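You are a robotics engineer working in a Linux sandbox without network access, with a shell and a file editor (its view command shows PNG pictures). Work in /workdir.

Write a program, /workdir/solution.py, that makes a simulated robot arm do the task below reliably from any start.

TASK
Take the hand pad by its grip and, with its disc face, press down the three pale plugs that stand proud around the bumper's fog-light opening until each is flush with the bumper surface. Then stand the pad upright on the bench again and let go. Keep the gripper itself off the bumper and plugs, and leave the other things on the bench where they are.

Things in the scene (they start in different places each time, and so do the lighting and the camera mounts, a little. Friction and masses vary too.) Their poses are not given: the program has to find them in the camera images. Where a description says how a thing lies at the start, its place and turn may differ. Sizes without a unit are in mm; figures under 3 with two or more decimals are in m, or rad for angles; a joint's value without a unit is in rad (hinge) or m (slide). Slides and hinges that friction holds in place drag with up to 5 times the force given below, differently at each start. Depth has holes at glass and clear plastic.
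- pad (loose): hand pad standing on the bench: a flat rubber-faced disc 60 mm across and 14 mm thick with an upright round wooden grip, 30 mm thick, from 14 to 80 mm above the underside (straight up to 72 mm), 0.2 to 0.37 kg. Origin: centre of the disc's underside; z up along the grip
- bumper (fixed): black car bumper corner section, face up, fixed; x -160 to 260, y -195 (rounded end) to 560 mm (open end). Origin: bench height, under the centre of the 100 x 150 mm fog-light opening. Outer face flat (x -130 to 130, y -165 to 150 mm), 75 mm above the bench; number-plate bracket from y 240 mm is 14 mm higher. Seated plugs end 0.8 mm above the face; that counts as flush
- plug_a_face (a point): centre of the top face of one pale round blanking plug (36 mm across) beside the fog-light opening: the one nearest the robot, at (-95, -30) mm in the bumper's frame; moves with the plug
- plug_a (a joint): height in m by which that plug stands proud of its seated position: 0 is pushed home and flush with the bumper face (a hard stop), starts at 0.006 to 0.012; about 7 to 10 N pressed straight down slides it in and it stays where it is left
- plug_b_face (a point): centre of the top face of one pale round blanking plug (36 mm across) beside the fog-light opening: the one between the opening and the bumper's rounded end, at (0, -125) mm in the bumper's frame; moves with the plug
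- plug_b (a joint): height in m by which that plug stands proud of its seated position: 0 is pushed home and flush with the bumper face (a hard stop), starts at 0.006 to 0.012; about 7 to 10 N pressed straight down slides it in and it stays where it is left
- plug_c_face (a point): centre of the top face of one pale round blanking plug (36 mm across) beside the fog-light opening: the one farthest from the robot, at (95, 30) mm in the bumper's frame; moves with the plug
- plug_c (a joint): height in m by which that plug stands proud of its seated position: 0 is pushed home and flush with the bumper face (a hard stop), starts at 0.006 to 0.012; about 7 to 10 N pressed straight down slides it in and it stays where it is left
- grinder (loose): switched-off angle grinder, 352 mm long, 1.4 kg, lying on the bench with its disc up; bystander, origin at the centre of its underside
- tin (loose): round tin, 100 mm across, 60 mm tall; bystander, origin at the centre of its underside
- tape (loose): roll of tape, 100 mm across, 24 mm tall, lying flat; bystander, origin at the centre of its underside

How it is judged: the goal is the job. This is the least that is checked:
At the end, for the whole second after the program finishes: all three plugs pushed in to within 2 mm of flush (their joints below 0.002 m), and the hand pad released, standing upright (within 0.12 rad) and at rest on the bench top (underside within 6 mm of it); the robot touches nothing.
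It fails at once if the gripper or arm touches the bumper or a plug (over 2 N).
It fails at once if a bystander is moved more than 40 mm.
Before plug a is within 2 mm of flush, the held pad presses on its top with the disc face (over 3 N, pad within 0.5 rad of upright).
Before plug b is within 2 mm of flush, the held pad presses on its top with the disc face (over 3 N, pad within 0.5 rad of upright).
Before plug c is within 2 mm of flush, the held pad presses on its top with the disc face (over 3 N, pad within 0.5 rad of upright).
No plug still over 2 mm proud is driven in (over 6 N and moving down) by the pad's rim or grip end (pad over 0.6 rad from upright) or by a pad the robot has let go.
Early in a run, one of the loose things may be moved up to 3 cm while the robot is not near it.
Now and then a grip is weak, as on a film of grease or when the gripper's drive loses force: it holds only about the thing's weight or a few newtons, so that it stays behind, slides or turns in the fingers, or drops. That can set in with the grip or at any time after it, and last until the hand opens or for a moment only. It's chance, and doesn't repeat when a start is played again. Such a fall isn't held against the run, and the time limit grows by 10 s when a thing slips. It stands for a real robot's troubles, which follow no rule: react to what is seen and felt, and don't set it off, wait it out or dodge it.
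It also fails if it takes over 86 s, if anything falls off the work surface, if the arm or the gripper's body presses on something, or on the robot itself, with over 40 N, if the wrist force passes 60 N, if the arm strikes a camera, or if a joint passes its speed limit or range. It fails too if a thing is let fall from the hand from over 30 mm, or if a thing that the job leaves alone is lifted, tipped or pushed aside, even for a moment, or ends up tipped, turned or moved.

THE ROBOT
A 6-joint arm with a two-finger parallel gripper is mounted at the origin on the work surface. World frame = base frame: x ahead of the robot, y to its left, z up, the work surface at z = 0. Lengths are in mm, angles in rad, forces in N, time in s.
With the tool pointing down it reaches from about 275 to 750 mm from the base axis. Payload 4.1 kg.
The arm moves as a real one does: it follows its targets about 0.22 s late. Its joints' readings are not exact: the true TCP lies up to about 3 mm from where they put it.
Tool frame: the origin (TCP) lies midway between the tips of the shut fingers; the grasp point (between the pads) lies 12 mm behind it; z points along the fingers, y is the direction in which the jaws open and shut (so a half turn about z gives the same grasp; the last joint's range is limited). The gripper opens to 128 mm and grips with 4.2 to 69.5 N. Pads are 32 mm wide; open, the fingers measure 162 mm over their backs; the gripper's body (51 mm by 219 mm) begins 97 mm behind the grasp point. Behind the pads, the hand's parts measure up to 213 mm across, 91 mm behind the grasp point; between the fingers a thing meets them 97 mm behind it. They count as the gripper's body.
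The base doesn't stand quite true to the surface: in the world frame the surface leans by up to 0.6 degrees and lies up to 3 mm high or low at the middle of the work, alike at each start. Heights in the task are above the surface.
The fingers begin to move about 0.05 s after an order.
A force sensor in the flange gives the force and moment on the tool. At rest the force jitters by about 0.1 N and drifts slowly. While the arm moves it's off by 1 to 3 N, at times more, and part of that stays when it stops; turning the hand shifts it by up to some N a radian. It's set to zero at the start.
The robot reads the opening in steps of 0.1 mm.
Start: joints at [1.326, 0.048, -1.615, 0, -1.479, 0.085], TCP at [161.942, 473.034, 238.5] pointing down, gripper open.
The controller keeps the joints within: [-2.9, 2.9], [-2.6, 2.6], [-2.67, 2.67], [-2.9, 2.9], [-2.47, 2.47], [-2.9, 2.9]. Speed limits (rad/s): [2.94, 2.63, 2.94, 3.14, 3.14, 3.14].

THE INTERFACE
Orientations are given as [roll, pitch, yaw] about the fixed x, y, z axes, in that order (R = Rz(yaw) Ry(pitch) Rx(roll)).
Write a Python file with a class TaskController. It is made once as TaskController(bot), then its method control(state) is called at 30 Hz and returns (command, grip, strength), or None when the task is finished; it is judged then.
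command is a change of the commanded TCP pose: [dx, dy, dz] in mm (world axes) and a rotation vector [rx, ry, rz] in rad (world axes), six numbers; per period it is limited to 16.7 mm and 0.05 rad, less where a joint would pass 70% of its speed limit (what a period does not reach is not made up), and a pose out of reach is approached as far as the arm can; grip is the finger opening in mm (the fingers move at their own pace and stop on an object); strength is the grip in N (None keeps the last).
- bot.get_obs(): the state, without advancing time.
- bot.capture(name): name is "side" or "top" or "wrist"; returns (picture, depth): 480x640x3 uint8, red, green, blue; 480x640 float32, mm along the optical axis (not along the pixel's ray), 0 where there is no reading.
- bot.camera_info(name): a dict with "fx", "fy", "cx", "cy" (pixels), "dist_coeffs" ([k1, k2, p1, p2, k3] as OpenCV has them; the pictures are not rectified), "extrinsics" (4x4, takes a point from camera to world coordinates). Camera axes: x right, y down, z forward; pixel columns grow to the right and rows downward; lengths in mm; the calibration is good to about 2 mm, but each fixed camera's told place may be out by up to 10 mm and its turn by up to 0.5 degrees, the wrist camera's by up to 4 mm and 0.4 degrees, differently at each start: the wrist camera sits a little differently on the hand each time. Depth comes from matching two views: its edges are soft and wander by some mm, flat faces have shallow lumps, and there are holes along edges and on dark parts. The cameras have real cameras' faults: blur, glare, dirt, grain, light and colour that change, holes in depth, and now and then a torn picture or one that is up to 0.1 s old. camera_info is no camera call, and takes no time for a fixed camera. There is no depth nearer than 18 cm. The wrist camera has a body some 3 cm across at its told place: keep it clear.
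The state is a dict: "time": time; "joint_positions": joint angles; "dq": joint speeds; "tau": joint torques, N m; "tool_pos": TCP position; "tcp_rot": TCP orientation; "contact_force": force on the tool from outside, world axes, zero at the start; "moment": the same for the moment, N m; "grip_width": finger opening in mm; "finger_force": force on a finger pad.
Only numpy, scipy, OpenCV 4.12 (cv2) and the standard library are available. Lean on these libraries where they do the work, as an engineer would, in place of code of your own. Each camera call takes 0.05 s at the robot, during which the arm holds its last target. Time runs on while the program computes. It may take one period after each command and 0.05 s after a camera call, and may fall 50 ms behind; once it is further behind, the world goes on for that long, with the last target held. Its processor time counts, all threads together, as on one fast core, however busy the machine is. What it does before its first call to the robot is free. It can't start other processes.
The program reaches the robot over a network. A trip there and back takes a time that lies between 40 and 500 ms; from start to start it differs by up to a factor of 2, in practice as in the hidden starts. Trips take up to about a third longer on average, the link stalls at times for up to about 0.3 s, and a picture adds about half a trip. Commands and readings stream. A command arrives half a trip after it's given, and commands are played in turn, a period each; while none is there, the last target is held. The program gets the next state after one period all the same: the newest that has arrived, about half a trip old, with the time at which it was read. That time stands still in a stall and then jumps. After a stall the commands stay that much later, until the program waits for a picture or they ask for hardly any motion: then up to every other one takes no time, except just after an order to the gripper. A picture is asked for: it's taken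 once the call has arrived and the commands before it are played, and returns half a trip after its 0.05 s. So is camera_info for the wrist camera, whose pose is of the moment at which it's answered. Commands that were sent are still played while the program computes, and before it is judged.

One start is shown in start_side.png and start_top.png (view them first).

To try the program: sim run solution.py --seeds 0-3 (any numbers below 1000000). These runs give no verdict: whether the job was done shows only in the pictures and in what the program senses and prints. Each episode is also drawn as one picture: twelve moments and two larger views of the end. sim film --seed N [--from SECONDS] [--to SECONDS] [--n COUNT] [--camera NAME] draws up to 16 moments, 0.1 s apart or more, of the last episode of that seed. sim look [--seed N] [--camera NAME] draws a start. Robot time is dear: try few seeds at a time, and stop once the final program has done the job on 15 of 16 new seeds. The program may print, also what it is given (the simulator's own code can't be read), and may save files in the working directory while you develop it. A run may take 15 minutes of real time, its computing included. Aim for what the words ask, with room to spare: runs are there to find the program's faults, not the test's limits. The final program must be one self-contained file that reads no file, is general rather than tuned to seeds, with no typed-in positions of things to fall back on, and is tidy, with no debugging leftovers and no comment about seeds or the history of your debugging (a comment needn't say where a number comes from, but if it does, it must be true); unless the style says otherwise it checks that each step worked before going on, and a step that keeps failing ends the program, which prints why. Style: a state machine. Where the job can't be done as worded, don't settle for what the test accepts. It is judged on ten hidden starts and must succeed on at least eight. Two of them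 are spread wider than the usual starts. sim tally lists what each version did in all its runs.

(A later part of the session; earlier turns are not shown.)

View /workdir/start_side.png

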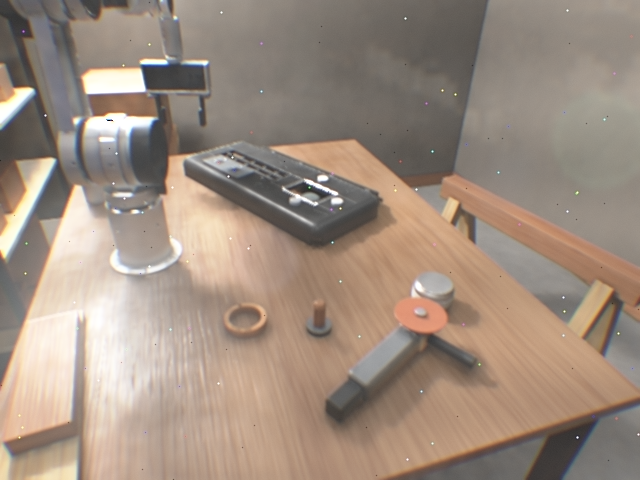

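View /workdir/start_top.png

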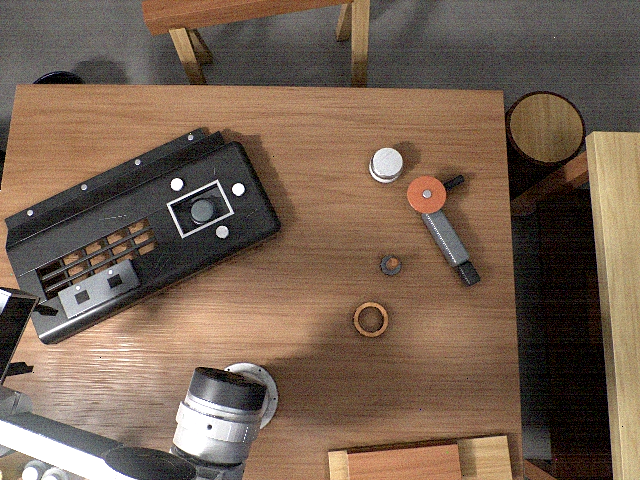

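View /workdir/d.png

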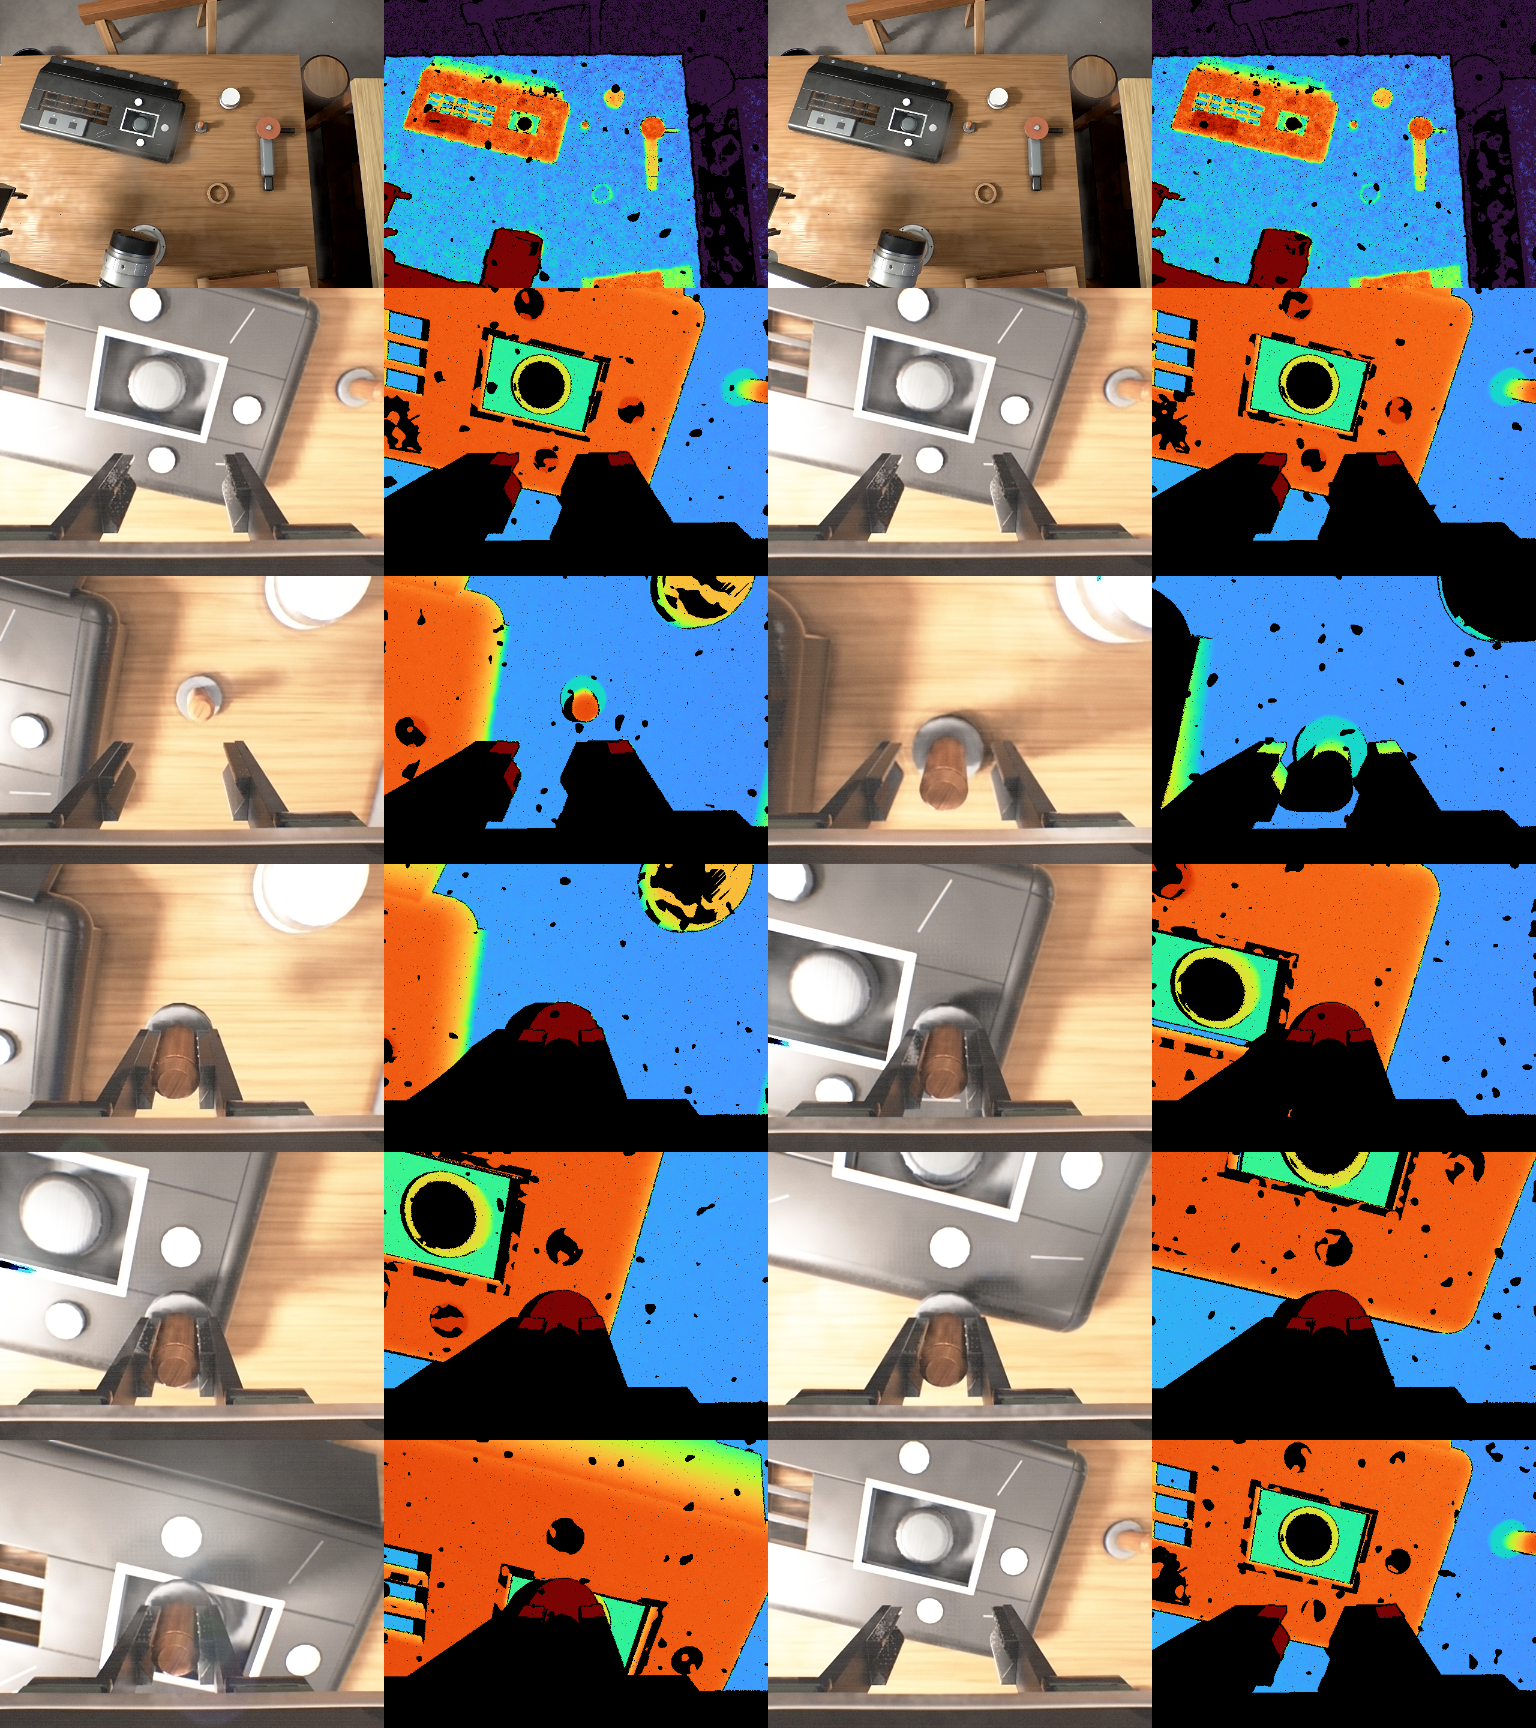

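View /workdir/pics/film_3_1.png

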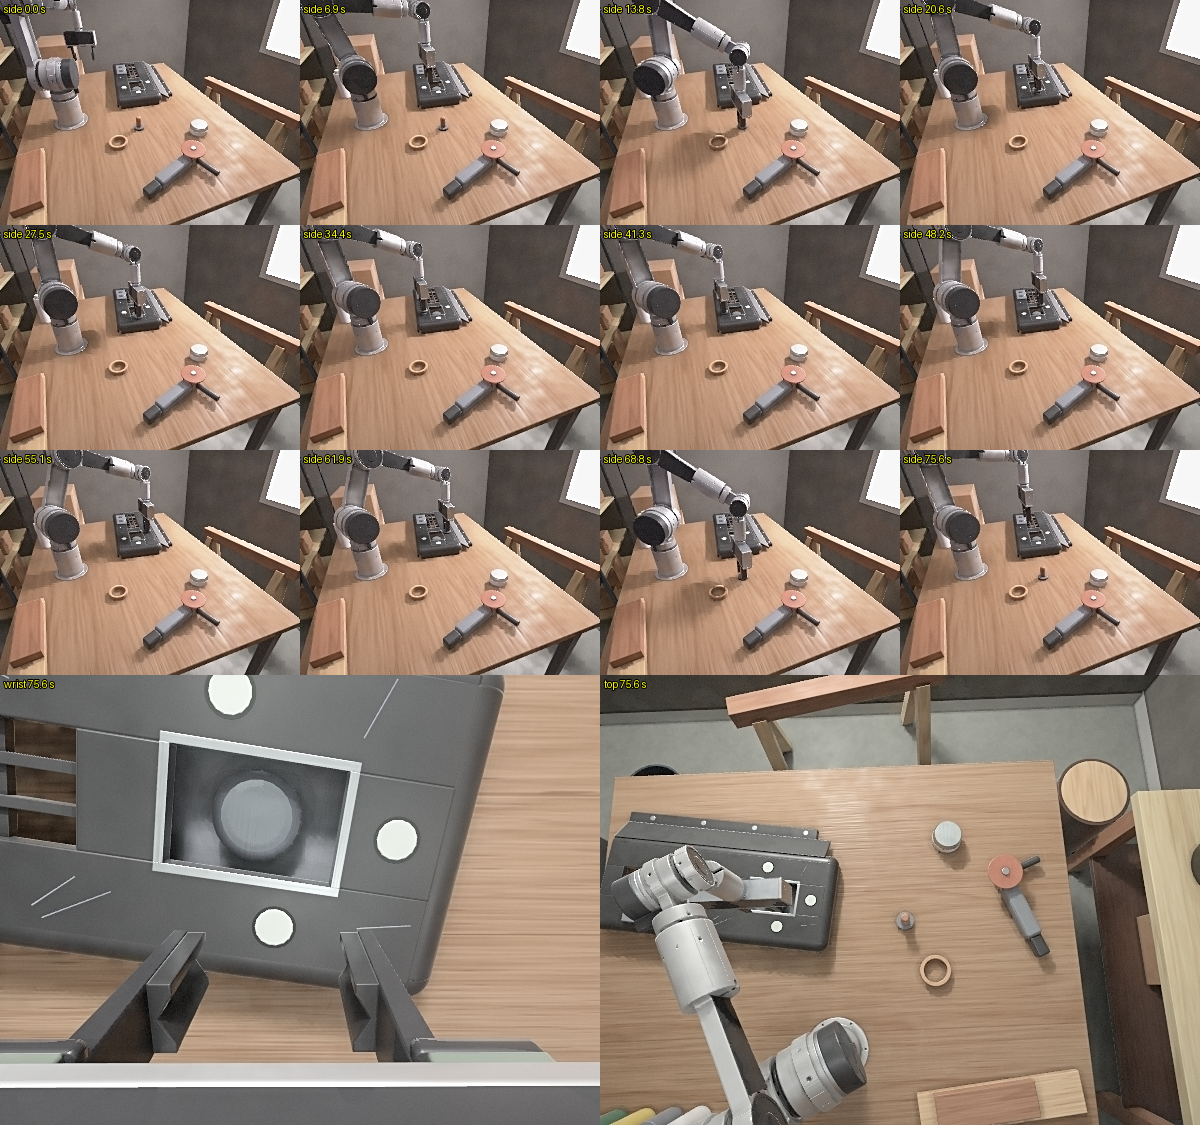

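```bash
cd /workdir; cat > v2.py <<'E'
import cv2,numpy as np,pickle,sys
exec(open('perc.py').read())
np.set_printoptions(precision=3,suppress=True,linewidth=170)
ims=[]
for f,P in (('data/e1.pkl',[[474,18],[544,-98],[674,32]]),('data/e2.pkl',[[388,180],[468,70],[582,212]])):
  log,views=pickle.load(open(f,'rb'))
  A=np.array(P)@[1,1j];B=PLUG_XY@[1,1j];r=np.vdot(B-B.mean(),A-A.mean());r/=abs(r);o=A.mean()-r*B.mean()
  for n,tag,a,ci,st in views[3:]:
    v=View(*a,ci)
    T=np.eye(4);T[:3,:3]=Rotation.from_euler('xyz',st['tcp_rot']).as_matrix();T[:3,3]=st['tool_pos']
    X=np.linalg.inv(T)@v.T
    q=(v.points-T[:3,3])@T[:3,:3]
    b=(v.points[:,:2]@[1,1j]-o)/r
    m=(abs(b.real)<125)&(b.imag>-160)&(b.imag<145)&((abs(b.real)>65)|(abs(b.imag)>90))&(abs(v.points[:,2]-78)<10)
    s=''
    if m.sum()>2000:
        pl=fit_plane(v.points[m],(4,2,1));h=v.points[:,2]-v.points[:,:2]@pl[:2]-pl[2]
        s='face %.2f slope %s sd %.2f'%(pl@[o.real,o.imag,1],pl[:2],h[m][abs(h[m])<3].std())
        s+=' plugs '+str([(round(float(np.median(h[k])),1),int(k.sum())) for k in [(abs(b-c)<12)&(h<20) for c in B] if k.sum()>10])
        if tag=='bumper':
            im=np.zeros((400,400,3),np.uint8);ij=np.c_[b.real+200,b.imag+200].astype(int);k=((ij>=0)&(ij<400)).all(1)
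            im[ij[k,0],ij[k,1]]=cv2.applyColorMap(np.clip((h[k]+4)*16,0,255).astype(np.uint8),cv2.COLORMAP_TURBO)[:,0];ims.append(im)
            print('bezel',[ (x,round(float(np.median(h[(abs(b.real+x)<1)&(abs(b.imag)<60)])),1)) for x in range(46,68,2)])
    d=(q[:,0]>5)&(q[:,0]<45)&(abs(q[:,1])<32)&(q[:,2]>3)&(q[:,2]<22)
    if d.sum()>200 and st['grip_width']<40:
        p=fit_plane(q[d],(4,2,1));e=abs(q[d][:,2]-q[d][:,:2]@p[:2]-p[2])<1
        s+=' disc %s n %d xmax %.1f med %.2f'%(p,e.sum(),np.percentile(q[d][e,0],99),np.median(q[d][e,2]))
        if m.sum()>2000: s+=' rel %.2f'%(np.median(h[d][e])-(st['tool_pos'][2]-100.7))
    print(tag,X[:3,3],s)
cv2.imwrite('d.png',cv2.resize(np.hstack(ims[::2]),None,fx=2,fy=2))
E
python3 v2.py 2>&1 | grep -v -i warn
```

View /workdir/d.png

```text
bezel [(46, -54.7), (48, -12.1), (50, -12.3), (52, -53.6), (54, -52.7), (56, 0.4), (58, 0.5), (60, 0.1), (62, 0.0), (64, -0.1), (66, -0.1)]
bumper [  81.811   11.512 -192.23 ] face 81.64 slope [-0.001  0.008] sd 0.81 plugs [(7.1, 266), (7.5, 133), (10.9, 165)]
bezel [(46, -54.7), (48, -15.4), (50, -6.7), (52, 0.3), (54, -0.1), (56, 0.5), (58, 0.5), (60, 0.0), (62, -0.1), (64, -0.1), (66, -0.2)]
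bumper [  81.831   11.54  -192.245] face 81.69 slope [-0.001  0.008] sd 0.81 plugs [(7.0, 39), (7.6, 512), (10.8, 510)]
pad [  81.514   11.969 -191.597] face 82.43 slope [-0.002  0.006] sd 0.73 plugs [(7.4, 89)]
pad [  81.382   11.036 -191.668] 
lift [  81.712   11.176 -193.651] face 83.01 slope [-0.001  0.007] sd 0.70 plugs [] disc [0.028 0.007 3.786] n 2388 xmax 28.5 med 4.27 rel 15.45
go1 [  81.52    10.748 -192.851] face 81.51 slope [-0.001  0.007] sd 0.71 plugs [(10.7, 317)] disc [0.038 0.007 4.304] n 2481 xmax 28.2 med 4.96 rel 15.11
up1 [  80.042   11.118 -193.941] face 83.47 slope [0.002 0.006] sd 0.71 plugs [(7.1, 718), (0.5, 281)] disc [0.025 0.008 3.64 ] n 2481 xmax 27.0 med 4.01 rel 14.02
go0 [  81.644   10.596 -192.947] face 81.03 slope [-0.001  0.007] sd 0.69 plugs [(0.6, 928)] disc [0.038 0.005 4.241] n 2292 xmax 28.6 med 4.90 rel 14.74
up0 [  80.192   11.093 -193.974] face 83.17 slope [0.003 0.008] sd 0.72 plugs [(0.7, 508), (0.6, 1046)] disc [0.024 0.009 3.648] n 2493 xmax 27.3 med 4.02 rel 14.01
go2 [  81.792   11.122 -192.339] face 81.01 slope [-0.001  0.008] sd 0.65 plugs [] disc [0.036 0.007 4.911] n 2526 xmax 28.4 med 5.59 rel 14.19
up2 [  80.179   10.909 -194.545] face 83.29 slope [0.003 0.008] sd 0.68 plugs [(0.6, 196), (0.6, 55)] disc [0.018 0.005 3.387] n 2086 xmax 27.1 med 3.65 rel 13.50
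back [  81.483   10.34  -192.767] face 81.68 slope [-0.001  0.008] sd 0.80 plugs [(0.9, 310), (0.2, 47), (0.8, 168)]
bezel [(46, -54.6), (48, 0.4), (50, -1.7), (52, -0.0), (54, 0.5), (56, 0.5), (58, 0.2), (60, 0.0), (62, 0.1), (64, 0.4), (66, 0.2)]
bumper [  82.129   11.844 -192.341] face 78.51 slope [-0.003  0.005] sd 0.81 plugs [(11.4, 637), (8.3, 741), (9.7, 903)]
bezel [(46, -53.6), (48, -0.4), (50, -0.4), (52, -0.2), (54, 0.6), (56, 0.6), (58, 0.4), (60, 0.0), (62, 0.1), (64, 0.0), (66, 0.0)]
bumper [  82.139   11.862 -192.35 ] face 78.61 slope [-0.003  0.005] sd 0.81 plugs [(11.4, 650), (8.5, 734), (9.7, 910)]
pad [  81.415   11.975 -192.197] 
pad [  81.255   10.965 -191.468] 
lift [  81.851   11.243 -194.069]  disc [0.035 0.003 5.144] n 2848 xmax 31.4 med 5.86
go1 [  81.865   10.609 -192.899] face 79.23 slope [-0.002  0.004] sd 0.72 plugs [(9.8, 1208)] disc [0.027 0.003 6.454] n 2786 xmax 31.1 med 6.98 rel 14.95
up1 [  79.205   11.393 -192.04 ] face 80.68 slope [-0.001  0.003] sd 0.73 plugs [(11.3, 1164), (0.5, 1486)] disc [0.031 0.006 7.192] n 2731 xmax 27.9 med 7.71 rel 12.66
go0 [  81.618   10.209 -192.811] face 78.97 slope [-0.002  0.004] sd 0.70 plugs [(0.7, 1550)] disc [0.031 0.003 6.465] n 2812 xmax 31.0 med 7.05 rel 14.55
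up0 [  79.464   11.608 -192.084] face 80.53 slope [0.001 0.006] sd 0.73 plugs [(0.8, 1489), (0.5, 1188)] disc [0.026 0.002 7.199] n 2806 xmax 28.3 med 7.64 rel 12.80
go2 [  82.093   11.066 -192.306] face 78.98 slope [-0.004  0.004] sd 0.65 plugs [] disc [0.032 0.004 6.945] n 2637 xmax 30.7 med 7.57 rel 14.47
up2 [  79.178   11.29  -192.05 ] face 80.78 slope [-0.001  0.006] sd 0.70 plugs [(0.6, 970), (0.7, 1478)] disc [0.027 0.005 7.281] n 2790 xmax 27.7 med 7.72 rel 12.16
back [  81.725   10.173 -192.29 ] face 78.58 slope [-0.003  0.005] sd 0.82 plugs [(0.8, 605), (0.7, 711), (0.6, 901)]
```

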